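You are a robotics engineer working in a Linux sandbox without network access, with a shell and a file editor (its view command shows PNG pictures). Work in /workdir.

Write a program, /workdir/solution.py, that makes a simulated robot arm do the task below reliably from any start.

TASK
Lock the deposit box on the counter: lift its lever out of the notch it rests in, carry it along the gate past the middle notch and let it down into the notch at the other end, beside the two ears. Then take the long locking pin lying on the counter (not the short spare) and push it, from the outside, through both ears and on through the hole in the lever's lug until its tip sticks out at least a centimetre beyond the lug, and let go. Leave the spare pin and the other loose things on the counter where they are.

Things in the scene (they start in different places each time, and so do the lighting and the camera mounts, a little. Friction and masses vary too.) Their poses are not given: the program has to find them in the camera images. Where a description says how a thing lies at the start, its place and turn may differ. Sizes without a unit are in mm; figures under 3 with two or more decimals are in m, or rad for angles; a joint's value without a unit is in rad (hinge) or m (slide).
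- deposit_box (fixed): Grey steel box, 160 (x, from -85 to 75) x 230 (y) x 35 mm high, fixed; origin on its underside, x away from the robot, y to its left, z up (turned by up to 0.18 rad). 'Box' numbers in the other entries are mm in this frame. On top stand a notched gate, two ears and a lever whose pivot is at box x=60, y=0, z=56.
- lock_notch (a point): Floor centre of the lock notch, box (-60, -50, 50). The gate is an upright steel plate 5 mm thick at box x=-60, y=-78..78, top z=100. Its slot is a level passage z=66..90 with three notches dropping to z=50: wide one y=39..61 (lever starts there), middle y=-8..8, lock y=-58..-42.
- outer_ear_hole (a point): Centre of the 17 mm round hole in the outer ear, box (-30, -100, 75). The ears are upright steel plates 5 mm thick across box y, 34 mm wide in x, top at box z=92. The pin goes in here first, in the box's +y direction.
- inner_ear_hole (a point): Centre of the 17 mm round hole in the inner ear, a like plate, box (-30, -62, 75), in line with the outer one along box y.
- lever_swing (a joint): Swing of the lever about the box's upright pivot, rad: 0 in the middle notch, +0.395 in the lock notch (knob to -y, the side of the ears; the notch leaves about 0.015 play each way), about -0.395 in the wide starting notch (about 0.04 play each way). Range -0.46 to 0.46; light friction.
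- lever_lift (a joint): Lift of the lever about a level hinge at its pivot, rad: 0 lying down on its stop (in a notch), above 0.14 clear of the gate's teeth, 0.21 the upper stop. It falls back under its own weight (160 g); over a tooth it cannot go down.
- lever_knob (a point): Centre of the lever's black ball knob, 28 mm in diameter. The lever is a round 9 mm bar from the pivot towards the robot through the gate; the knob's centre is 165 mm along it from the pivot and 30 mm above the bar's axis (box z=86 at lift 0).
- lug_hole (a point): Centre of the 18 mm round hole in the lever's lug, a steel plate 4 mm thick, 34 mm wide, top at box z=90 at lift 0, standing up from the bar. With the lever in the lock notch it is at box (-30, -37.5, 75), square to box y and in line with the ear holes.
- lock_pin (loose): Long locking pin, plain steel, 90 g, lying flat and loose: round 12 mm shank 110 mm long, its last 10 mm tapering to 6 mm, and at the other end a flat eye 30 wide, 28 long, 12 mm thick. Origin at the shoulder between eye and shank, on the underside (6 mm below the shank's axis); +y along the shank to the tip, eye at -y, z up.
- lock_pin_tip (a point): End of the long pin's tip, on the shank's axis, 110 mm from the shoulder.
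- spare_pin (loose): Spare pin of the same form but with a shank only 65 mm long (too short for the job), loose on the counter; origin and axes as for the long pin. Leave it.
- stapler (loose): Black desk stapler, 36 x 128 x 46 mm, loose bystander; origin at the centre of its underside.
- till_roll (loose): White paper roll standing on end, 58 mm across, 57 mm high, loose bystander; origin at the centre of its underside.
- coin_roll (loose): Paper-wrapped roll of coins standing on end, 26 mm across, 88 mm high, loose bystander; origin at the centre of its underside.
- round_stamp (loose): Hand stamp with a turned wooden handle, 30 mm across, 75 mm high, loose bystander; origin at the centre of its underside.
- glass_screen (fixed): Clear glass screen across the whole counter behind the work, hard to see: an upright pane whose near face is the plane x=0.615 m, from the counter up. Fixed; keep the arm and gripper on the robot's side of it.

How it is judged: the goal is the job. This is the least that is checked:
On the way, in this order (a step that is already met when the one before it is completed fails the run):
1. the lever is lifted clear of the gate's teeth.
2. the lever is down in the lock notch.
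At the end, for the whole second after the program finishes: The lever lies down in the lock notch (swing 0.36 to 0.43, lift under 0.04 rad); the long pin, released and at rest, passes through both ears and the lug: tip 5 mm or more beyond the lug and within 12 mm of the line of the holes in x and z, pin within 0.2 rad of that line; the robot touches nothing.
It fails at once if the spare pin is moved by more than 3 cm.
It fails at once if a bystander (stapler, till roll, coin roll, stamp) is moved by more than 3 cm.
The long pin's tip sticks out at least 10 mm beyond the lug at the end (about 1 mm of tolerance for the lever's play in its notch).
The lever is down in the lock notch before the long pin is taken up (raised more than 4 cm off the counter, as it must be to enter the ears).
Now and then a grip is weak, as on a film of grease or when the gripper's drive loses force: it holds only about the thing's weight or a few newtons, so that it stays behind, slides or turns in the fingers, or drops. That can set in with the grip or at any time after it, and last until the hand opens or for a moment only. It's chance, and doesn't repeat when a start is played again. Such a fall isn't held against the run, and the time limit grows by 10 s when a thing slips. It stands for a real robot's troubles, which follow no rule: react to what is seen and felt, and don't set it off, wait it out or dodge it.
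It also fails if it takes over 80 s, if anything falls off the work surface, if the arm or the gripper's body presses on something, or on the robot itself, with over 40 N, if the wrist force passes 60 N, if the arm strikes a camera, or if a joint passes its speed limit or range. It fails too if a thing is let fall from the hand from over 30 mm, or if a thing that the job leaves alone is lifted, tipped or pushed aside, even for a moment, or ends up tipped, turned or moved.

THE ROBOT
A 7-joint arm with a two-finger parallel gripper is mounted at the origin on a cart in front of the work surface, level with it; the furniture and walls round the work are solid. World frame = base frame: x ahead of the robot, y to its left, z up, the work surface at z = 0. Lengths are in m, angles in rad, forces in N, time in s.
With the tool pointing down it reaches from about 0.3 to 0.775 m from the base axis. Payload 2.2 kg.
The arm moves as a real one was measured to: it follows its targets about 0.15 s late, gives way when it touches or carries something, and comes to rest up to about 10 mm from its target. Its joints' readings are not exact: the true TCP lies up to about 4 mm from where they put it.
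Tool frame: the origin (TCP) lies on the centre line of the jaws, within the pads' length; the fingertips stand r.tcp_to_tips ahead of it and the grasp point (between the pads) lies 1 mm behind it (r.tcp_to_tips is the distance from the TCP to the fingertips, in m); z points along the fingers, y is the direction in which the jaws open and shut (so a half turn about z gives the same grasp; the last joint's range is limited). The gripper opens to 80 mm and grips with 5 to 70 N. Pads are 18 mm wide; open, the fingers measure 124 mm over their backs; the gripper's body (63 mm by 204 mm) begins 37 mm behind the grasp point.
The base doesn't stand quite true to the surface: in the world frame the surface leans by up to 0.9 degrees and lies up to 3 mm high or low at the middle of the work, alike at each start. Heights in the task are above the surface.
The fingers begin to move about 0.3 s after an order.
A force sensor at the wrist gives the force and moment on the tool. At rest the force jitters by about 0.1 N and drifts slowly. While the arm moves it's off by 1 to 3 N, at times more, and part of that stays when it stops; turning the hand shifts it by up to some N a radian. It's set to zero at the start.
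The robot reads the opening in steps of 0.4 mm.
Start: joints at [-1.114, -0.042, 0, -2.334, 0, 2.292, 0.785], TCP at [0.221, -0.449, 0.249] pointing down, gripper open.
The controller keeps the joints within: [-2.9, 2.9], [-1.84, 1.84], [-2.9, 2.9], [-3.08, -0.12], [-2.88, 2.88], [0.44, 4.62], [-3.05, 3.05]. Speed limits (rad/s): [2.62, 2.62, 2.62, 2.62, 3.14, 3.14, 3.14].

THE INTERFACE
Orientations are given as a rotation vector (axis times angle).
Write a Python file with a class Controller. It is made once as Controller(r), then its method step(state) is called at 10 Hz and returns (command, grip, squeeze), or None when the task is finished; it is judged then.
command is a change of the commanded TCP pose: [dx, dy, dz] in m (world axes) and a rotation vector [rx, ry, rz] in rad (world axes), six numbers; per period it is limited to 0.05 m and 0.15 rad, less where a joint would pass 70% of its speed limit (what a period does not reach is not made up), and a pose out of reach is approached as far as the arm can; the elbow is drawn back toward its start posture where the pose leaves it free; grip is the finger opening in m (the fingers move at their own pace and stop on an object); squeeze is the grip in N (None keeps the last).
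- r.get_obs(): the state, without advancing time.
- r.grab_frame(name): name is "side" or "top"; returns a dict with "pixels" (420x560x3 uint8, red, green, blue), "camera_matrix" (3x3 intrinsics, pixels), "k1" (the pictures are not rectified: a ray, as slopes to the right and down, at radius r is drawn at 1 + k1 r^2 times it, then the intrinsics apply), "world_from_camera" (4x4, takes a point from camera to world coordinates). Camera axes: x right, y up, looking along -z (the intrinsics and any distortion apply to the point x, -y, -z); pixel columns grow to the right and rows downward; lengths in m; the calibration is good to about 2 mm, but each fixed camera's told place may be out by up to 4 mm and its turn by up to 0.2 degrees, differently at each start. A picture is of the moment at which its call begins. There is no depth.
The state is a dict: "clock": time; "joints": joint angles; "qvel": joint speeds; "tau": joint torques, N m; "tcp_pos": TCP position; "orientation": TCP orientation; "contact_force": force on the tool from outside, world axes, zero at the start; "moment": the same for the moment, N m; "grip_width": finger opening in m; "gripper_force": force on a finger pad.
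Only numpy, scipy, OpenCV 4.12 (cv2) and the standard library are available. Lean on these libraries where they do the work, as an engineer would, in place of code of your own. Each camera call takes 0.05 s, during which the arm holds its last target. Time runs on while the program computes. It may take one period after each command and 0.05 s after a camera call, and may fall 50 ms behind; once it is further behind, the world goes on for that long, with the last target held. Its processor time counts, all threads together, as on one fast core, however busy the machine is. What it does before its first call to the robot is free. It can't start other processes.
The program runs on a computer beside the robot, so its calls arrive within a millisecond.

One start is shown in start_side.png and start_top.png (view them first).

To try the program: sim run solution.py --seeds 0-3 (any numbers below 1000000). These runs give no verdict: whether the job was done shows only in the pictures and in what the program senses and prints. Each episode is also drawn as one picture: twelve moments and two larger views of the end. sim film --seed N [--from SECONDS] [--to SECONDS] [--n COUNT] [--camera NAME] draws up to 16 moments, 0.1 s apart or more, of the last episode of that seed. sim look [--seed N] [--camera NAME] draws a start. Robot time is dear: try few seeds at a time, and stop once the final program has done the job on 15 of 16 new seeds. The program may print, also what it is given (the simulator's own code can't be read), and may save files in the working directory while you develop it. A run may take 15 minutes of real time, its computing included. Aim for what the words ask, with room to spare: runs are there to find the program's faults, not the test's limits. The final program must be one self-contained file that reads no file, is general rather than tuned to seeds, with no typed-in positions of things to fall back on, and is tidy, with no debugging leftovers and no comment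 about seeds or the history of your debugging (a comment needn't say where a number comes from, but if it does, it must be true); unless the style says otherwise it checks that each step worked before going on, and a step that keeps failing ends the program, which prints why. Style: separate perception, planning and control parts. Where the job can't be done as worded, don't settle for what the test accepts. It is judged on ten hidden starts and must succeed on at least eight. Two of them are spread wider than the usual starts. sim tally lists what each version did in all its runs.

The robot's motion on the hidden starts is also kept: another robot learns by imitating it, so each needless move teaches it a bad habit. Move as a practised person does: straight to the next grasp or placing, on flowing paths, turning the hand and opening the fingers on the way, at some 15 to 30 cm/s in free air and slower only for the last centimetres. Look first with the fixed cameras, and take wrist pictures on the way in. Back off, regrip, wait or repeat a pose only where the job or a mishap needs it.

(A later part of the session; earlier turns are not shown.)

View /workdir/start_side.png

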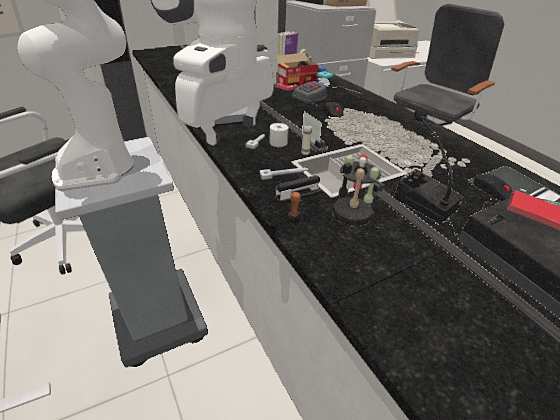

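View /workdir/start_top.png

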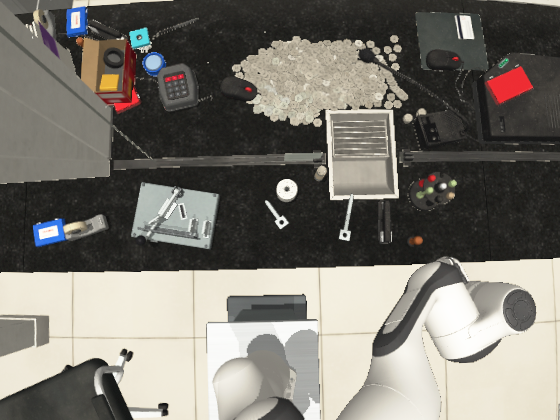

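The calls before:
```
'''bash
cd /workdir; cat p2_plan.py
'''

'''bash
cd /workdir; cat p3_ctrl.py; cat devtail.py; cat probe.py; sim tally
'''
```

```text

# --------------------------------------------------------------------------
# Planning
#
# A hand pose is (x, y, z, yaw, pitch, roll): the TCP in the world, and the
# turn from pointing straight at the counter with the jaws across heading yaw.
# --------------------------------------------------------------------------

PERIOD = 0.1
SPEED, ACCELERATION, TURN_RATE = 0.30, 0.55, 1.2
MARGIN = 0.010              # room kept round the hand, for errors of sight and motion
TCP_TO_TIPS = 0.008
EYE_OPENING, SHANK_OPENING, KNOB_OPENING = 0.046, 0.030, 0.058
LIFT_CARRY, LIFT_TOOTH = 0.188, 0.115
EYE_STATION = -0.013        # where along the pin its eye is best gripped
STAGING = 0.035             # gap between tip and ear at which the pin is sighted


def rotation(pose):
    return LEAN * Rotation.from_euler("ZYX", np.asarray(pose)[..., 3:] + (0.0, 0.0, np.pi))


def hand_pose(position, turn, near_yaw):
    yaw, pitch, roll = (LEAN.inv() * turn).as_euler("ZYX")
    return np.r_[position, near_yaw + wrap(yaw - near_yaw), pitch, wrap(roll - np.pi)]


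def raised(pose, height):
    return pose + np.r_[0.0, 0.0, height, 0.0, 0.0, 0.0]


def wrist_can_turn(pose):
    """Whether the last joint stays inside its range."""
    return abs(np.pi / 4 + np.arctan2(pose[1], pose[0]) - pose[3]) < 2.85


def hand_points(opening):
    """Points on the gripper's body and fingers, in the tool frame."""
    # The body is at its full thickness only in the middle.
    body = [(x * np.interp(abs(y), (0.02, 0.08), (0.0315, 0.025)), y, -0.038)
            for x in (-1, -0.33, 0.33, 1) for y in np.linspace(-0.102, 0.102, 13)]
    body += [(x, y, -0.105) for x in (-0.0315, 0.0315) for y in (-0.102, 0.102)]
    fingers = [(x, sign * (opening / 2 + back), z) for x in (-0.010, 0.010) for sign in (-1, 1)
               for back, z in ((0.0, TCP_TO_TIPS), (0.012, TCP_TO_TIPS), (0.022, -0.010))]
    return np.array(body + fingers)


def clearance(poses, points, obstacles):
    """For each pose, the least room between the tool's points and the obstacles or the glass."""
    poses = np.atleast_2d(poses)
    world = points @ rotation(poses).as_matrix().transpose(0, 2, 1) + poses[:, None, :3]
    room = GLASS_X - world[..., 0].max(1)
    for block in obstacles:
        near = block.distance(poses[:, :3]) < 0.17 + 2 * np.maximum(poses[:, 2] - block.height, 0)
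        near &= world[..., 2].min(1) < block.height + 0.025
        if near.any():
            room[near] = np.minimum(room[near], block.distance(world[near]).min(1))
    return room


def curve(corners, count=120):
    """A smooth path that rounds the corners of a chain of poses."""
    inner = np.linspace(0, 1, len(corners) - 1)
    return BSpline(np.r_[0, 0, inner, 1, 1], np.array(corners), 2)(np.linspace(0, 1, count))


def distances(path):
    return np.r_[0, np.cumsum(np.linalg.norm(np.diff(path[:, :3], axis=0), axis=1))]


def timetable(path, speed=SPEED, first=0.0, last=0.0):
    """The time at each pose of a path, within the speed limits and easing in and out."""
    step = np.diff(path, axis=0)
    length = np.hypot(np.linalg.norm(step[:, :3], axis=1), np.linalg.norm(step[:, 3:], axis=1) * speed / TURN_RATE)
    along = np.r_[0, np.cumsum(length)]
    middle = (along[1:] + along[:-1]) / 2
    direction = step[:, :3] / (length[:, None] + 1e-9)
    bend = np.linalg.norm(np.gradient(direction, axis=0), axis=1) / (length + 1e-9)
    limit = np.minimum(speed ** 2, ACCELERATION / (bend + 1e-6))
    limit = np.minimum(limit, (max(last, 0.03) + 3.0 * (along[-1] - middle)) ** 2)
    limit, middle = np.r_[first ** 2, limit, last ** 2], np.r_[0, middle, along[-1]]
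    pace = np.sqrt((limit + 2 * ACCELERATION * np.abs(middle[:, None] - middle)).min(1))[1:-1]
    return np.r_[0, np.cumsum(length / (pace + 1e-6))]


def timed(path, **speeds):
    """The path sampled once a period."""
    times = timetable(path, **speeds)
    ticks = np.linspace(0, times[-1], max(int(np.ceil(times[-1] / PERIOD)), 1) + 1)[1:]
    return np.column_stack([np.interp(ticks, times, column) for column in path.T])


def line(start, end, **speeds):
    return timed(np.linspace(start, end, 40), **speeds)


def plan_travel(start, goal, points, obstacles, arrive=UP):
    """The quickest clear path that leaves upward and comes in to the goal from a direction.

    Gives the path and how far it falls short of the room wanted.
    """
    ends = clearance([start, goal], points, obstacles)
    lowest = start[2] + (0.025 if start[2] < 0.13 else 0.0)
    tops = {max(min(start[2], goal[2]) + hop, lowest) for hop in (0.025, 0.045, 0.07, 0.10, 0.13, 0.16, 0.20)}
    options = []
    for top, straight, inward in itertools.product(tops, (0.035, 0.08), (0.0, 0.05)):
        top = max(top, goal[2])
        leave = raised(start, min(straight, top - start[2]))
        entry = goal + np.r_[arrive * (min(straight, top - goal[2]) if arrive[2] > 0.5 else 0.035), 0, 0, 0]
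        middle = [leave + share * (entry - leave) for share in (0.12, 0.88)]
        for corner in middle:
            corner[0], corner[2] = corner[0] - inward, top
        path = curve([start, leave, *middle, entry, goal])
        options.append((timetable(path)[-1] + 4 * inward, path))
    best = (np.inf, None)
    for _, path in sorted(options, key=lambda option: option[0]):
        along = distances(path)[::2]
        wanted = np.minimum(2 * MARGIN, np.minimum(ends[0] + 0.15 * along, ends[1] + 0.15 * (along[-1] - along)))
        lack = np.max(wanted - 0.003 - clearance(path[::2], points, obstacles))
        if lack < best[0] - 0.001:
            best = lack, path
        if lack <= 0:
            break
    return best[1], max(best[0], 0.0)


def knob_pose(box, swing, lift):
    """The hand round the knob, its jaws square to the lever."""
    reach = KNOB_REACH * np.cos(lift) - KNOB_RISE * np.sin(lift)
    rise = KNOB_REACH * np.sin(lift) + KNOB_RISE * np.cos(lift)
    centre = box.to_world(PIVOT - reach * heading(swing) + rise * UP)
    return np.r_[centre - 0.001 * UP, box.yaw + swing, 0.0, 0.0]


def swing_at(box, position):
    x, y, _ = PIVOT - box.to_local(position)
    return np.arctan2(y, x)


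def lift_at(box, position):
    return (box.to_local(position)[2] + 0.001 - PIVOT[2] - KNOB_RISE) / (KNOB_REACH - 0.005)


def lever_path(box, corners):
    """The hand's way with the knob through a chain of (swing, lift)."""
    return np.array([knob_pose(box, *angles) for angles in curve(corners, 100)])


def plan_throw(box, swing, lift, end_swing):
    """The knob's way up out of its notch and along the gate."""
    return lever_path(box, [(swing, lift), (swing, max(lift, LIFT_CARRY - 0.04)), (swing, LIFT_CARRY),
                            (swing + 0.07 * (end_swing - swing), LIFT_CARRY), (end_swing, LIFT_CARRY)])


def plan_knob_search(box, position, resting):
    """Hand poses for a lever let go with its knob at a position, the likelier first.

    It lies in the nearest notch or on a tooth; if it was resting already, its height tells which.
    """
    swing = swing_at(box, position)
    notch = min((SWING_START, 0.0, SWING_LOCK), key=lambda centre: abs(centre - swing))
    poses = [knob_pose(box, notch, 0.0), knob_pose(box, swing, LIFT_TOOTH)]
    in_notch = lift_at(box, position) < 0.07 if resting else abs(notch - swing) < (0.07 if notch == SWING_START else 0.04)
    return poses if in_notch else poses[::-1]


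@dataclass
class Grasp:
    """A way of holding the pin: where along it, and how the hand is turned on it."""
    station: float
    roll: float = 0.0
    skew: float = 0.0       # how far the closing jaws will turn the pin
    flip: float = 0.0       # the hand's yaw less the held pin's: a number of half turns

    @property
    def by_eye(self):
        return self.station < 0

    @property
    def opening(self):
        return EYE_OPENING if self.by_eye else SHANK_OPENING

    @property
    def width(self):
        return EYE_WIDTH if self.by_eye else 2 * PIN_RADIUS

    def pose(self, pin):
        # The fingertips stay just off the counter; a roll dips one of them.
        dip = abs(self.roll) * (self.opening / 2 + 0.010)
        height = TCP_TO_TIPS + (max(0.003, 0.0015 + dip) if self.by_eye else np.clip(dip, 0.002, 0.004))
        return np.r_[pin.to_world([self.station, 0.0, 0.0]) + height * UP, pin.yaw + self.skew + self.flip, 0.0, self.roll]

    def squared(self, pin):
        """The pin as it lies once the jaws have shut on it."""
        gripped = Place(pin.to_world([self.station, 0.0, 0.0]), pin.yaw + self.skew, pin.tilt)
        return replace(gripped, origin=gripped.to_world([-self.station, 0.0, 0.0]))


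@dataclass
class Hold:
    """The held pin's tip and direction in the tool frame."""
    grasp: Grasp
    tip: np.ndarray
    axis: np.ndarray

    @classmethod
    def of(cls, grasp, pin, pose):
        """The jaws centre and square the pin; its height and pitch are the counter's."""
        pin, into_hand = grasp.squared(pin), rotation(pose).inv()
        axis = into_hand.apply(pin.axes[0]) * (1, 0, 1)
        axis /= np.linalg.norm(axis)
        station = pin.to_local(pose[:3])[0]
        gripped = into_hand.apply(pin.to_world([station, 0.0, PIN_RADIUS]) - pose[:3]) * (1, 0, 1)
        return cls(grasp, gripped + (PIN_LENGTH - station) * axis, axis)

    def drooped(self, angle):
        """The hold after the tip has sunk by turning between the pads."""
        turn = Rotation.from_rotvec([0.0, -angle * np.sign(self.axis[0]), 0.0])
        return replace(self, tip=turn.apply(self.tip), axis=turn.apply(self.axis))

    def sighted(self, turn, ahead):
        """The hold corrected by what sight_shank saw."""
        turn = Rotation.from_rotvec([0.0, 0.0, -turn])
        return replace(self, tip=turn.apply(self.tip + ahead * self.axis), axis=turn.apply(self.axis))

    def points(self, droop=0.0):
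        """Points on the hand and the underside of the pin, which may hang by up to droop."""
        back = np.linspace(0, PIN_LENGTH + EYE_LENGTH, 9)[:, None]
        holds = [self.drooped(angle) for angle in np.linspace(0, droop, 1 + int(np.ceil(droop / 0.2)))]
        return np.vstack([hand_points(self.grasp.width)] + [h.tip - back * h.axis + PIN_RADIUS * UP for h in holds])

    def pose(self, tip, yaw, roll=0.0, tilt=0.0):
        """The hand pose that points the pin along yaw, tilted upward, with its tip at a point."""
        sense, yaw = np.sign(self.axis[0]), yaw + self.grasp.flip
        squaring = Rotation.align_vectors([[sense, 0.0, 0.0]], [self.axis])[0]
        turn = rotation([0, 0, 0, yaw, -tilt * sense, roll]) * squaring
        return hand_pose(tip - turn.apply(self.tip), turn, yaw)

    def in_world(self, pose):
        turn = rotation(pose)
        return pose[:3] + turn.apply(self.tip), turn.apply(self.axis)


def plan_insertion(scene, hold):
    """The pin's yaw for the holes, counted so as to suit the wrist, and the hand's roll about it.

    The hand leans towards the robot: that takes the forearm out of the top camera's
    view of the shank and keeps the hand off the glass.
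    """
    box, flip = scene.box, hold.grasp.flip
    yaw = wrap(box.yaw + np.pi / 2 + flip) - flip
    x, y, _ = hole_line(box, -STAGING - PIN_LENGTH)
    lean = np.clip(0.10 + 0.5 * (box.yaw - np.arctan2(y, x)), 0.08, 0.26)

    def room(roll):
        poses = [hold.pose(hole_line(box, depth), yaw, roll) for depth in np.linspace(-STAGING, PIN_LENGTH - 0.010, 6)]
        return min(clearance(poses, hand_points(EYE_OPENING), scene.obstacles[BOX_PARTS:]).min(), MARGIN)
    return yaw, max(-np.cos(flip) * np.array([lean, lean + 0.1, lean / 2, 0.0]), key=room)


def plan_carry(scene, hold, start):
    """The path from a grasp to the front of the outer ear, and its lack of room."""
    goal = hold.pose(hole_line(scene.box, -STAGING), *plan_insertion(scene, hold))
    return plan_travel(start, goal, hold.points(), scene.obstacles, arrive=-scene.box.axes[1])


def eye_grasps():
    return [Grasp(station, roll) for roll in (0.0, 0.07, -0.07, 0.12, -0.12) for station in (EYE_STATION, -0.009, -0.017)]


def shank_grasps():
    return [Grasp(station, roll, skew) for skew in (0.0, 0.15, -0.15, 0.3, -0.3, 0.45, -0.45)
            for station in np.arange(0.022, 0.085, 0.007) for roll in (0.0, 0.12, -0.12, 0.2, -0.2)]


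def grasp_room(scene, pin, grasps):
    """The room each grasp leaves for the hand and, if the jaws turn it, for the pin."""
    room = clearance([grasp.pose(pin) for grasp in grasps], hand_points(grasps[0].opening), scene.obstacles)
    axis = [(s, 0.0, PIN_RADIUS) for s in np.linspace(-EYE_LENGTH, PIN_LENGTH, 12)]
    swept = np.array([grasp.squared(pin).to_world(axis) for grasp in grasps])
    gaps = np.min([block.distance(swept).min(1) for block in scene.obstacles], axis=0) - PIN_RADIUS
    return np.where([grasp.skew != 0 for grasp in grasps], np.minimum(room, gaps), room)


def plan_grasp(scene, pin, yaw_now):
    """The eye if the hand has room there, else the shank, with the wrist turned the shorter way."""
    options = [*zip(eye_grasps(), grasp_room(scene, pin, eye_grasps())),
               *zip(shank_grasps(), grasp_room(scene, pin, shank_grasps()))]
    grasp, room = max(options, key=lambda option: min(option[1], MARGIN) + 0.003 * option[0].by_eye
                      - 0.1 * option[0].roll ** 2 - 0.005 * option[0].skew ** 2)
    if room < 0:
        raise Failure("there is no room for the hand at the long pin")
    choices = []
    for half_turns in range(-2, 3):
        turned = replace(grasp, flip=half_turns * np.pi, roll=grasp.roll * (-1) ** half_turns)
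        pose = turned.pose(pin)
        if wrist_can_turn(pose):
            final_yaw = wrap(scene.box.yaw + np.pi / 2 + turned.flip)
            cost = 0.6 * abs(pose[3] - yaw_now) + abs(final_yaw - pose[3])
            if turned.by_eye:
                cost += 300 * plan_carry(scene, Hold.of(turned, pin, pose), pose)[1]
            choices.append((cost, turned))
    return min(choices, key=lambda choice: choice[0])[1]


def plan_resting_place(scene, hold, pose):
    """A bare spot near the hand, rather towards the ears, where the pin can be taken by the eye."""
    pin_yaw, station = pose[3] - hold.grasp.flip, hold.grasp.station
    grid = np.meshgrid(np.arange(-0.18, 0.181, 0.015), np.arange(-0.30, 0.301, 0.015), np.arange(-9, 10) * 0.25)
    dx, dy, turn = (axis.ravel() for axis in grid)
    x, y, yaw = pose[0] + dx, pose[1] + dy, pin_yaw + turn
    along = np.linspace(-EYE_LENGTH, PIN_LENGTH, 8)[:, None] - station
    cells = [(x + along * np.cos(yaw) - MAP_X[0]) / MAP_STEP, (y + along * np.sin(yaw) - MAP_Y[0]) / MAP_STEP]
    bare = ndimage.map_coordinates(scene.room, cells, order=0).min(0)
    usable = (bare > 0.022) & wrist_can_turn((x, y, 0.0, yaw + hold.grasp.flip))
    staging = hole_line(scene.box, -STAGING - PIN_LENGTH)
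    onward = np.hypot(x - staging[0], y - staging[1])
    onward += 0.12 * np.abs(wrap(scene.box.yaw + np.pi / 2 + hold.grasp.flip) - yaw - hold.grasp.flip)
    order = np.flatnonzero(usable)
    cost = np.hypot(dx, dy) + 0.12 * np.abs(turn) + 0.5 * onward + 3 * np.maximum(0.04 - bare, 0)
    order = order[np.argsort(cost[order])]
    points = np.vstack([hand_points(EYE_OPENING), hold.points()[-9:]])
    for batch in np.array_split(order, len(order) // 150 + 1):
        room = np.inf
        for slide in np.linspace(0.0, EYE_STATION - station, 3):
            tcp = on_counter(x[batch] + slide * np.cos(yaw[batch]), y[batch] + slide * np.sin(yaw[batch]), 0.011)
            poses = np.column_stack([tcp, yaw[batch] + hold.grasp.flip, np.zeros((len(batch), 2))])
            room = np.minimum(room, clearance(poses, points if slide == 0 else points[:-9], scene.obstacles))
        for best in batch[room > MARGIN + 0.002][:1]:
            return Place(Place(on_counter(x[best], y[best]), yaw[best]).to_world([-station, 0.0, 0.0]), yaw[best])
    raise Failure("there is no bare spot to lay the pin on")


def plan_lay_down(scene, hold, start, hanging):
    """Where to lay the held pin, and the path there.

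    A pin that hangs from the fingers is stood on its tip and lowered about it.
    """
    reach, forward = np.linalg.norm(hold.tip), heading(start[3] - hold.grasp.flip)
    angle = np.arcsin(np.clip((start[2] - counter_height(*start[:2]) - 0.011) / reach, 0, 0.97)) if hanging else 0.0
    pin = plan_resting_place(scene, hold, start - np.r_[forward * reach * (1 - np.cos(angle)), 0, 0, 0])
    goal = hold.pose(pin.to_world([PIN_LENGTH, 0.0, PIN_RADIUS + 0.0005]), pin.yaw)
    if not hanging:
        return pin, plan_travel(start, goal, hold.points(droop=0.2 * hold.grasp.by_eye), scene.obstacles)[0]

    def arc(top):
        return np.array([goal + np.r_[reach * ((1 - np.cos(a)) * pin.axes[0] + np.sin(a) * UP), 0, 0, 0]
                         for a in np.linspace(top, 0, 6)])

    path = curve(arc(angle) + np.linspace(1, 0, 6)[:, None] ** 2 * (start - arc(angle)[0]))
    if clearance(path[::6], hold.points(droop=angle), scene.obstacles).min() > 0.003:
        return pin, path
    down, top = arc(1.35), reach + 0.11
    over = [raised(pose, max(top - pose[2], 0.0)) for pose in (start, down[0])]
    return pin, curve([start, (start + over[0]) / 2, *over, *down])


def plan_viewpoint(pose, side):
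    """A pose from which the arm hides little of the counter round the present one."""
    y = np.clip(pose[1] + side * 0.30, -0.42, 0.32)
    facing = np.arctan2(y, 0.29)
    return np.array([0.29, y, 0.21, np.clip(pose[3], facing - 1.8, facing + 3.2), 0.0, 0.0])
```

```text

# --------------------------------------------------------------------------
# Control
# --------------------------------------------------------------------------

PIN_SQUEEZE = 60.0
EMPTY = 0.008                                           # an opening with nothing in it
PUSHED_HOME = PIN_LENGTH - 0.006                        # the eye just short of the ear
DEEP_ENOUGH = LUG_BACK_Y - EAR_FACE_Y + 0.020           # the tip well beyond the lug

# The arm's links (a, d, quarter turns of twist) and the flange-to-TCP length.
LINKS = ((0, 0.333, 0), (0, 0, -1), (0, 0.316, 1), (0.0825, 0, 1), (-0.0825, 0.384, -1), (0, 0, 1), (0.088, 0, 1))
# The arm's lag, as weights on the last four wanted poses, oldest first.
LAG = np.array([0.2, 0.35, 0.3, 0.15])
# Fitted to logged moves: how far friction holds each joint back, and its own lag (s) beyond the arm's.
DEAD_BAND = np.array([0.001, 0.013, 0.003, 0.0095, 0.011, 0.015, 0.006])
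JOINT_LAG = np.array([-0.015, 0.026, -0.022, 0.008, 0.0, 0.055, 0.021])


def jacobian(joints, tcp):
    frame, columns = np.eye(4), []
    for (a, d, quarters), angle in zip(LINKS, joints):
        ct, st, c, s = np.cos(quarters * np.pi / 2), np.sin(quarters * np.pi / 2), np.cos(angle), np.sin(angle)
        frame = frame @ [[c, -s, 0, a], [s * ct, c * ct, -st, -st * d], [s * st, c * st, ct, ct * d], [0, 0, 0, 1]]
        columns.append(np.r_[np.cross(frame[:3, 2], tcp - frame[:3, 3]), frame[:3, 2]])
    return np.array(columns).T


def twist(to, start):
    return np.r_[to[:3] - start[:3], (rotation(to) * rotation(start).inv()).as_rotvec()]


def capped(vector, limit):
    return vector * min(1.0, limit / (np.linalg.norm(vector) + 1e-12))


class Arm:
    """Makes the hand follow wanted poses, making up for joint friction and sag."""

    def __init__(self, state):
        self.pose = np.zeros(6)
        self.tare = np.zeros(3)
        self.sense(state)
        self.wanted = [self.pose] * len(LAG)
        self.target = self.pose[:3], rotation(self.pose)
        self.trim = np.zeros(6)
        self.pace = 0.0
        self.drive = np.zeros(7)        # which way each joint is being driven, -1 to 1
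        self.tool = np.zeros(3)         # the point of the tool that is steered
        self.grip, self.squeeze = state["grip_width"], 20.0

    def sense(self, state):
        self.state = state
        self.pose = hand_pose(state["tcp_pos"], Rotation.from_rotvec(state["orientation"]), self.pose[3])
        self.width = state["grip_width"]

    @property
    def force(self):
        return self.state["contact_force"] - self.tare

    @property
    def grip_is_weak(self):
        return self.state["gripper_force"] < 0.35 * self.squeeze

    def zero_force(self):
        self.tare = np.array(self.state["contact_force"])

    @property
    def goal(self):
        return self.wanted[-1]

    def error(self, pose):
        error = twist(pose, self.pose)
        error[:3] += rotation(pose).apply(self.tool) - rotation(self.pose).apply(self.tool)
        return error

    def command(self, pose):
        error = self.error(LAG @ self.wanted)
        motion = twist(pose, self.goal)
        # The arm is heavy: it needs a lead to speed up and to slow down.
        lead = capped(0.7 * (pose - self.wanted[-1] - self.wanted[-2] + self.wanted[-3])[:3], 0.008)
        self.wanted = self.wanted[1:] + [np.array(pose)]
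        # Errors are only made up for once the hand is slow, or it would ring.
        pace = np.hypot(np.linalg.norm(motion[:3]), 0.2 * np.linalg.norm(motion[3:])) / PERIOD
        self.pace = max(pace, 0.5 * self.pace)
        calm = 1 / (1 + (self.pace / 0.05) ** 2)
        self.trim += 0.35 * calm * error - 0.2 * (1 - calm) ** 2 * self.trim
        self.trim = np.r_[capped(self.trim[:3], 0.012), capped(self.trim[3:], 0.04)]
        jac = jacobian(self.state["joints"], self.pose[:3])
        inverse = np.linalg.pinv(jac, rcond=0.01)
        # The joints also move by themselves, as the elbow is drawn back to its posture.
        joint_step = inverse @ motion + (np.eye(7) - inverse @ jac) @ self.state["qvel"] * PERIOD
        self.drive = np.clip(self.drive + joint_step / 0.004, -1, 1)
        offset = self.trim + 0.25 * calm * error + jac @ (DEAD_BAND * self.drive + JOINT_LAG * joint_step / PERIOD)
        position, turn = self.target
        move = capped(pose[:3] + offset[:3] + lead - position, 0.045)
        spin = capped((Rotation.from_rotvec(offset[3:]) * rotation(pose) * turn.inv()).as_rotvec(), 0.148)
        self.target = position + move, Rotation.from_rotvec(spin) * turn
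        return np.r_[move, spin], self.grip, self.squeeze

    def halt(self):
        """Give up the part of the path that the hand has not yet covered."""
        self.wanted = [self.pose] * len(LAG)
        self.drive *= 0.3

    def follow(self, poses, until=None, give=None):
        """Go through the poses, and stop early with what until() returns once that is true.

        give() names the directions in which the path is to yield to force.
        """
        shift = np.zeros(6)
        for pose in poses:
            for direction in give() if give else ():
                push = self.force @ direction
                shift[:3] += direction * np.clip(0.00015 * (push - np.clip(push, -3, 3)), -0.0012, 0.0012)
            yield self.command(pose + shift)
            reason = until() if until else None
            if reason:
                return reason
        return None

    def hold(self, periods, **watch):
        return (yield from self.follow([self.goal] * periods, **watch))

    def close(self, squeeze, give=None):
        """Shut the fingers and wait until they stand still."""
        self.grip, self.squeeze = 0.0, squeeze
        widths = [self.width]

        def shut():
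            widths.append(self.width)
            return len(widths) > 4 and widths[-2] - widths[-1] < 0.0005 and (
                self.state["gripper_force"] > 0.5 * squeeze or len(widths) > 9)
        yield from self.hold(15, until=shut, give=give)

    def open(self, opening):
        """Open the fingers and wait until they have let go."""
        self.grip, free = opening, min(self.width + 0.003, opening - 0.002)
        yield from self.hold(10, until=lambda: self.width > free)


class Controller:
    def __init__(self, r):
        self.robot = r
        self.arm = self.scene = self.camera_error = self.side_camera = None
        self.job = self.run()

    def step(self, state):
        if self.arm is None:
            self.arm = Arm(state)
        self.arm.sense(state)
        try:
            return next(self.job, None)
        except Failure as failure:
            print(f"Stopped: {failure}.")
            return None

    def look(self, camera="top"):
        return View(self.robot.grab_frame(camera), self.camera_error if camera == "top" else None)

    def calibrated(self, view):
        error = self.camera_error or CameraError(view.pose[:3, 3])
        return error.refined(view, self.arm.pose[:3], rotation(self.arm.pose))

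    def run(self):
        view = self.look()
        self.side_camera = self.look("side").pose[:3, 3]
        self.camera_error = view.error = self.calibrated(view)
        self.scene = survey(view)
        yield from self.lock_lever()
        yield from self.pin_lever()
        print("The box is locked.")

    # The lever

    def lock_lever(self):
        arm = self.arm
        arm.grip = KNOB_OPENING
        goal = knob_pose(self.scene.box, SWING_START, 0.0)
        above = raised(goal, 0.11)
        yield from arm.follow(timed(curve([arm.goal, (arm.goal + above) / 2, above, raised(goal, 0.04), goal])))
        # Seen here too, the wrist has been sighted at both ends of the counter.
        old, self.camera_error = self.camera_error, self.calibrated(self.look())
        self.scene = self.scene.recalibrated(old, self.camera_error)
        print("cam", [(s[1][:2] * 1000).round(1) for s in self.camera_error.sightings], (old.at(goal[:3]) - self.camera_error.at(goal[:3])).round(4))
        box, places, from_stop = self.scene.box, [], False
        for _ in range(7):
            arm.zero_force()
            yield from arm.close(20.0, give=lambda: [self.along_gate()])
            if self.has_knob():
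                trouble = yield from self.throw_lever(from_stop)
                if not trouble:
                    return
                from_stop |= trouble == "did not go down into the lock notch"
                places = plan_knob_search(box, arm.pose[:3], resting=trouble != "slipped")
            else:
                trouble = "was not between the fingers"
                # Jaws that only catch the side of the ball are pushed away from it.
                shift = np.r_[-0.008 * np.sign(arm.force @ self.to_pivot()) * self.to_pivot(), 0, 0, 0]
                places = places or [goal + shift, goal - shift]
            print(f"The lever {trouble}; taking it again.")
            yield from arm.open(0.074)
            yield from arm.follow(line(arm.goal, places.pop(0), speed=0.08))
            goal = arm.goal
        raise Failure(f"the lever {trouble}")

    def has_knob(self):
        return abs(self.arm.width - KNOB_SIZE) < 0.0025

    def to_pivot(self):
        box = self.scene.box
        return heading(box.yaw + swing_at(box, self.arm.pose[:3]))

    def along_gate(self):
        return np.cross(self.to_pivot(), UP)

    def throw_lever(self, from_stop):
        """Lift the gripped lever, swing it over the lock notch, lower it and let go.

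        With from_stop the notch is found from the lever's end stop and not by sight.
        Gives what went wrong, if anything did.
        """
        arm, box = self.arm, self.scene.box

        def move(path, speed, push_limit, give):
            def trouble():
                if not self.has_knob():
                    return "slipped"
                if arm.grip_is_weak and swing_at(box, arm.pose[:3]) < SWING_START + 0.06 and push_limit > 12:
                    return "stuck"
                return "stuck" if max(-arm.force @ self.along_gate(), abs(arm.force[2])) > push_limit else None
            # The ball lies wherever the pads took it, so the path starts from where the hand is.
            offset = np.r_[self.to_pivot() * ((arm.goal - path[0])[:3] @ self.to_pivot()), 0, 0, 0]
            stop = yield from arm.follow(timed(path + offset, speed=speed), trouble, give)
            if stop:
                arm.halt()
            return stop

        def lower(swing):
            path = lever_path(box, [(swing_at(box, arm.goal[:3]), lift_at(box, arm.goal[:3])),
                                    (swing, min(LIFT_CARRY - 0.02, lift_at(box, arm.goal[:3]))), (swing, -0.002)])
            return (yield from move(path, 0.06, 12, lambda: [self.to_pivot(), self.along_gate()]))

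        swing = SWING_LOCK
        path = plan_throw(box, swing_at(box, arm.goal[:3]), lift_at(box, arm.goal[:3]), swing)
        stop = yield from move(path, 0.18, 14, lambda: [self.to_pivot()])
        if from_stop and not stop:
            path = lever_path(box, [(s, LIFT_CARRY) for s in np.linspace(swing, SWING_STOP + 0.12, 3)])
            if (yield from move(path, 0.03, 6, lambda: [self.to_pivot()])) == "stuck":
                swing = swing_at(box, arm.pose[:3]) - (SWING_STOP - SWING_LOCK)
        if stop == "stuck":
            yield from lower(swing_at(box, arm.pose[:3]))
        stop = stop or ((yield from lower(swing)) == "slipped" and "slipped")
        if stop:
            return stop
        yield from arm.open(0.046)
        print("lever", swing_at(box, arm.pose[:3]), lift_at(box, arm.pose[:3]))
        return "did not go down into the lock notch" if lift_at(box, arm.pose[:3]) > 0.04 else None

    # The pin

    def pin_lever(self):
        """Work on the pin from whatever state it is in: lying (a Place), in the ears (a Seat) or unknown."""
        pin = self.scene.pin
        for _ in range(8):
            if pin is None:
                pin = yield from self.find_pin()
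            elif isinstance(pin, Place):
                pin = yield from self.bring_pin(pin)
            elif pin.depth < DEEP_ENOUGH:
                pin = yield from self.push_further(pin)
            if isinstance(pin, Seat) and pin.depth >= DEEP_ENOUGH:
                return
        raise Failure("the pin could not be put through the lug")

    def has_pin(self, hold):
        return abs(self.arm.width - hold.grasp.width) < 0.002

    def travel(self, goal, opening):
        """Move the empty hand, shaping it on the way."""
        arm = self.arm
        arm.grip, arm.tool = opening, np.zeros(3)
        offset = rotation(goal).inv().apply(arm.goal[:3] - goal[:3])
        slide = np.linspace(arm.goal, goal, 40)
        # Fingers that already straddle the pin just slide along it.
        if np.abs(offset[1:]).max() < 0.006 and np.abs(arm.goal - goal)[3:].max() < 0.15:
            yield from arm.hold(4, until=lambda: arm.width > opening - 0.010)
            yield from arm.follow(timed(slide, speed=0.15))
        else:
            yield from arm.follow(timed(plan_travel(arm.goal, goal, hand_points(opening), self.scene.obstacles)[0]))

    def find_pin(self):
        arm, scene = self.arm, self.scene
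        yield from arm.open(EYE_OPENING)
        first = -1 if arm.goal[1] > -0.08 else 1
        for goal in [plan_viewpoint(arm.goal, side) for side in (first, -first)]:
            yield from self.travel(goal, EYE_OPENING)
            view = self.look()
            pin = find_seated_pin(view, scene.box) or find_loose_pin(view, scene)
            print("found", pin)
            if pin:
                return pin
        raise Failure("the long pin is not to be seen any more")

    def bring_pin(self, pin):
        """Take the lying pin to the ears, or first to where it can be taken by the eye."""
        arm, scene = self.arm, self.scene
        grasp = plan_grasp(scene, pin, arm.goal[3])
        print("grasp", grasp, grasp_room(scene, pin, [grasp]))
        yield from self.travel(grasp.pose(pin), grasp.opening)
        yield from arm.close(PIN_SQUEEZE)
        hold = Hold.of(grasp, pin, arm.pose)
        if not self.has_pin(hold):
            print("The fingers missed the pin.")
            return None
        if pin.tilt or not grasp.by_eye:
            return (yield from self.lay_down(hold, hanging=False))
        hold, trouble = yield from self.carry(hold)
        if trouble and self.has_pin(hold) and np.linalg.norm((arm.goal - grasp.pose(pin))[:3]) < 0.025:
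            print(f"The pin {trouble}; taking it again.")
            yield from arm.follow(line(arm.goal, grasp.pose(pin), speed=0.08))
            still_there = self.has_pin(hold)
            yield from arm.open(grasp.opening)
            return pin if still_there else None
        trouble = trouble or (yield from self.insert(hold))
        return (yield from self.recover(hold, trouble) if trouble else self.release())

    def carry(self, hold):
        """Bring the pin in front of the outer ear, watching it by the fingers and the cameras.

        Gives the hold as last seen and what went wrong, if anything did.
        """
        arm, seen = self.arm, hold
        arm.tool = hold.tip
        poses = timed(plan_carry(self.scene, hold, arm.goal)[0], speed=0.25, last=0.05)
        for left, pose in zip(range(len(poses) - 1, -1, -1), poses):
            yield arm.command(pose)
            if not self.has_pin(hold):
                return seen, "slipped"
            if arm.grip_is_weak:
                return seen, "is held too weakly"
            tip, axis = hold.in_world(arm.pose)
            if left % 5 or tip[2] < 0.025:
                continue
            # The hand hides a pin that points away from the side camera.
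            sight = (tip - self.side_camera)[:2]
            from_above = left == 0 or axis[:2] @ sight > 0.75 * np.linalg.norm(sight)
            view = self.look("top" if from_above else "side")
            sighting = sight_shank(view, tip, axis, np.linalg.norm(hold.tip)) if from_above else None
            if from_above: print("seen", left, sighting and np.round(sighting, 4), getattr(sight_shank, "info", 0), arm.width, arm.pose[5].round(2))
            if sighting[1] < -0.016 if sighting else shank_missing(view, tip, axis):
                return seen, "turned in the fingers"
            seen = hold.sighted(*sighting) if sighting else seen
        return seen, None

    def insert(self, hold):
        """Push the pin home from in front of the ear. Gives what went wrong, if anything did."""
        arm, box = self.arm, self.scene.box
        yaw, roll = plan_insertion(self.scene, hold)
        arm.zero_force()
        # If the tip meets the ear's face, feel for the hole as if the pin had turned a little in the fingers.
        for droop, turn in ((0, 0), (0.05, 0), (0, 0.045), (0, -0.045), (0.10, 0), (-0.045, 0)):
            guess = hold.drooped(droop).sighted(turn, 0.0)
            arm.tool = guess.tip

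            def at(depth):
                return guess.pose(hole_line(box, depth), yaw, roll)

            def depth(pose):
                return box.to_local(guess.in_world(pose)[0])[1] - EAR_FACE_Y

            lined_up = 0.65 * min(depth(arm.goal), -0.008)
            trouble = yield from self.push(guess, curve([arm.goal, at(lined_up), at(-0.003), at(0.012)]), 0.04, 0.04)
            if not trouble:
                end = arm.goal + at(PUSHED_HOME) - at(0.012)
                trouble = yield from self.push(guess, np.linspace(arm.goal, end, 40), 0.06, 0.0)
            if not trouble or (trouble == "is blocked" and depth(arm.pose) > DEEP_ENOUGH):
                return None
            print("stopped", trouble, depth(arm.pose))
            at_face = trouble == "is blocked" and abs(depth(arm.pose)) < 0.009
            if arm.width > EMPTY:
                back = np.r_[box.axes[1] * (depth(arm.goal) + (0.012 if at_face else STAGING)), 0, 0, 0]
                yield from arm.follow(line(arm.goal, arm.goal - back, speed=0.08))
            if not at_face:
                break
        return trouble

    def push(self, hold, path, speed, last):
        """Move the pin along the holes, giving way to them sideways."""
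        arm, box = self.arm, self.scene.box

        def trouble():
            if not self.has_pin(hold):
                return "slipped"
            sideways, back, _ = box.axes @ arm.force
            return "is blocked" if -back > 9 or abs(sideways) > 11 else None
        first = min(np.linalg.norm((arm.wanted[-1] - arm.wanted[-2])[:3]) / PERIOD, speed)
        stop = yield from arm.follow(timed(path, speed=speed, first=first, last=last), trouble, lambda: [box.axes[0], UP])
        if stop:
            arm.halt()
        return stop

    def release(self):
        """Let go, draw back out of the camera's way and give the pin's seat if it is seen to be home."""
        arm, scene = self.arm, self.scene
        yield from arm.open(EYE_OPENING)
        arm.tool = np.zeros(3)
        away = arm.goal + np.r_[np.array([-0.05, -0.14, 0.07]) @ scene.box.axes, 0, 0, 0]
        yield from arm.follow(timed(curve([arm.goal, raised(arm.goal, 0.06), away]), last=0.06))
        yield from arm.hold(1)
        seat = find_seated_pin(self.look(), scene.box)
        print("end", seat)
        return seat if seat and seat.depth >= DEEP_ENOUGH else None

    def push_further(self, seat):
        """Take a pin that hangs in the ears by its eye, level it and push it home."""
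        arm, box = self.arm, self.scene.box
        print("The pin is not deep enough; pushing it further.")
        flip = min((0.0, -np.pi), key=lambda turn: abs(seat.yaw + turn - arm.goal[3]))
        axis = np.array([np.cos(flip), 0.0, 0.0])
        hold = Hold(Grasp(EYE_STATION, flip=flip), (PIN_LENGTH - EYE_STATION) * axis + 0.003 * UP, axis)
        roll = plan_insertion(self.scene, hold)[1]

        def at(seat):
            return hold.pose(seat.tip(box), seat.yaw, roll, seat.tilt)

        yield from self.travel(at(seat), EYE_OPENING)
        yield from arm.close(PIN_SQUEEZE)
        if not self.has_pin(hold):
            return None
        arm.tool = hold.tip
        arm.zero_force()
        level = Seat(seat.depth, 0.0, box.yaw + np.pi / 2)
        turning = [at(Seat(*values)) for values in np.linspace(astuple(seat), astuple(level), 5)]
        trouble = yield from self.push(hold, curve([*turning, at(replace(level, depth=PUSHED_HOME))]), 0.05, 0.0)
        if trouble and arm.width > EMPTY:
            yield from arm.follow(line(arm.goal, at(replace(level, depth=-STAGING)), speed=0.08))
        return (yield from self.recover(hold, trouble) if trouble else self.release())

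    def recover(self, hold, trouble):
        """After a mishap, lay the pin down if it is still in the hand, so as to take it afresh."""
        arm = self.arm
        print(f"The pin {trouble}.")
        arm.tool = np.zeros(3)
        if trouble == "slipped":
            yield from arm.hold(3, until=lambda: arm.width < EMPTY)
        if arm.width < EMPTY:
            return None
        arm.squeeze = 10.0      # light enough for the counter to turn the pin level
        return (yield from self.lay_down(hold, hanging=trouble != "is blocked"))

    def lay_down(self, hold, hanging):
        """Gives where the pin lies afterwards, or None if that is not sure."""
        arm = self.arm
        pin, path = plan_lay_down(self.scene, hold, arm.goal, hanging)
        print("lay", pin, path[:, 2].max())
        yield from arm.follow(timed(path, speed=0.15 if hanging else 0.22), until=lambda: arm.width < EMPTY)
        sure = self.has_pin(hold)
        yield from arm.open(EYE_OPENING)
        return pin if sure else None

import pickle as _pk, os as _os, time as _tm
_Base = Controller
class Controller(_Base):
    def __init__(s, r):
        super().__init__(r)
        _os.makedirs('logs', exist_ok=True)
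        n = 0
        while True:
            try: s.f = open(f'logs/{n}.pkl', 'xb'); break
            except FileExistsError: n += 1
        print('log', n)
    def look(s, camera='top'):
        f = s.robot.grab_frame(camera)
        _pk.dump(('frame', camera, s.arm.state['clock'], s.arm.pose, f), s.f)
        return View(f, s.camera_error if camera=='top' else None)
    def step(s, st):
        out = super().step(st)
        g = s.job; names = []
        while g is not None and hasattr(g, 'gi_code'):
            names.append(g.gi_code.co_name); g = g.gi_yieldfrom
        a = s.arm
        _pk.dump(('step', st, a.pose, LAG @ a.wanted, a.goal, a.trim.copy(), a.force, '/'.join(names[2:]), a.tool, s.scene and (s.scene.box.origin, s.scene.box.yaw)), s.f); s.f.flush()
        return out
_B2=Controller
class Controller(_B2):
    def push(s,hold,path,speed,last):
        r=yield from super().push(hold,path,speed,last)
        if r or not last: return r
        arm,box=s.arm,s.scene.box; g=arm.goal.copy()
        for nm,d,k in (('x',box.axes[0],0),('z',UP,2)):
            ps=[]
            for sg in (1,-1):
                yield from arm.hold(4); arm.zero_force()
                st=yield from arm.follow([g+np.r_[sg*d*x,0,0,0] for x in np.arange(0,.01,.0008)],lambda: -arm.force@d*sg>2.0)
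                ps.append((box.to_local(hold.in_world(arm.pose)[0])-[HOLE_X,0,HOLE_Z])[k]); arm.halt()
                yield from arm.follow(line(arm.goal,g,speed=.02))
            print('probe',nm,(np.array(ps)*1000).round(1).tolist())
        yield from arm.hold(3); arm.zero_force()
version 1, grab.py: 16 runs, on seeds 0-15; peak wrist force 0 N, highest fall 0 mm, largest shift of a thing to be left alone 0 mm
version 2, exp1.py: 1 runs, on seeds 6; peak wrist force 50 N, highest fall 0 mm, largest shift of a thing to be left alone 0 mm
version 3, exp1.py: 1 runs, on seeds 1; peak wrist force 16 N, highest fall 0 mm, largest shift of a thing to be left alone 0 mm
version 4, dev.py: 1 runs, on seeds 13; peak wrist force 7 N, highest fall 0 mm, largest shift of a thing to be left alone 0 mm
version 5, dev.py: 1 runs, on seeds 13; peak wrist force 18 N, highest fall 0 mm, largest shift of a thing to be left alone 0 mm
version 6, dev.py: 4 runs, on seeds 8-11; peak wrist force 20 N, highest fall 6 mm, largest shift of a thing to be left alone 4 mm
version 7, dev.py: 2 runs, on seeds 9,11; peak wrist force 14 N, highest fall 1 mm, largest shift of a thing to be left alone 0 mm
version 8, dev.py: 6 runs, on seeds 0-2,5,12,14; peak wrist force 13 N, highest fall 1 mm, largest shift of a thing to be left alone 0 mm
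version 9, grab.py: 48 runs, on seeds 100-147; peak wrist force 0 N, highest fall 0 mm, largest shift of a thing to be left alone 0 mm
The program as it stands hasn't run.
```

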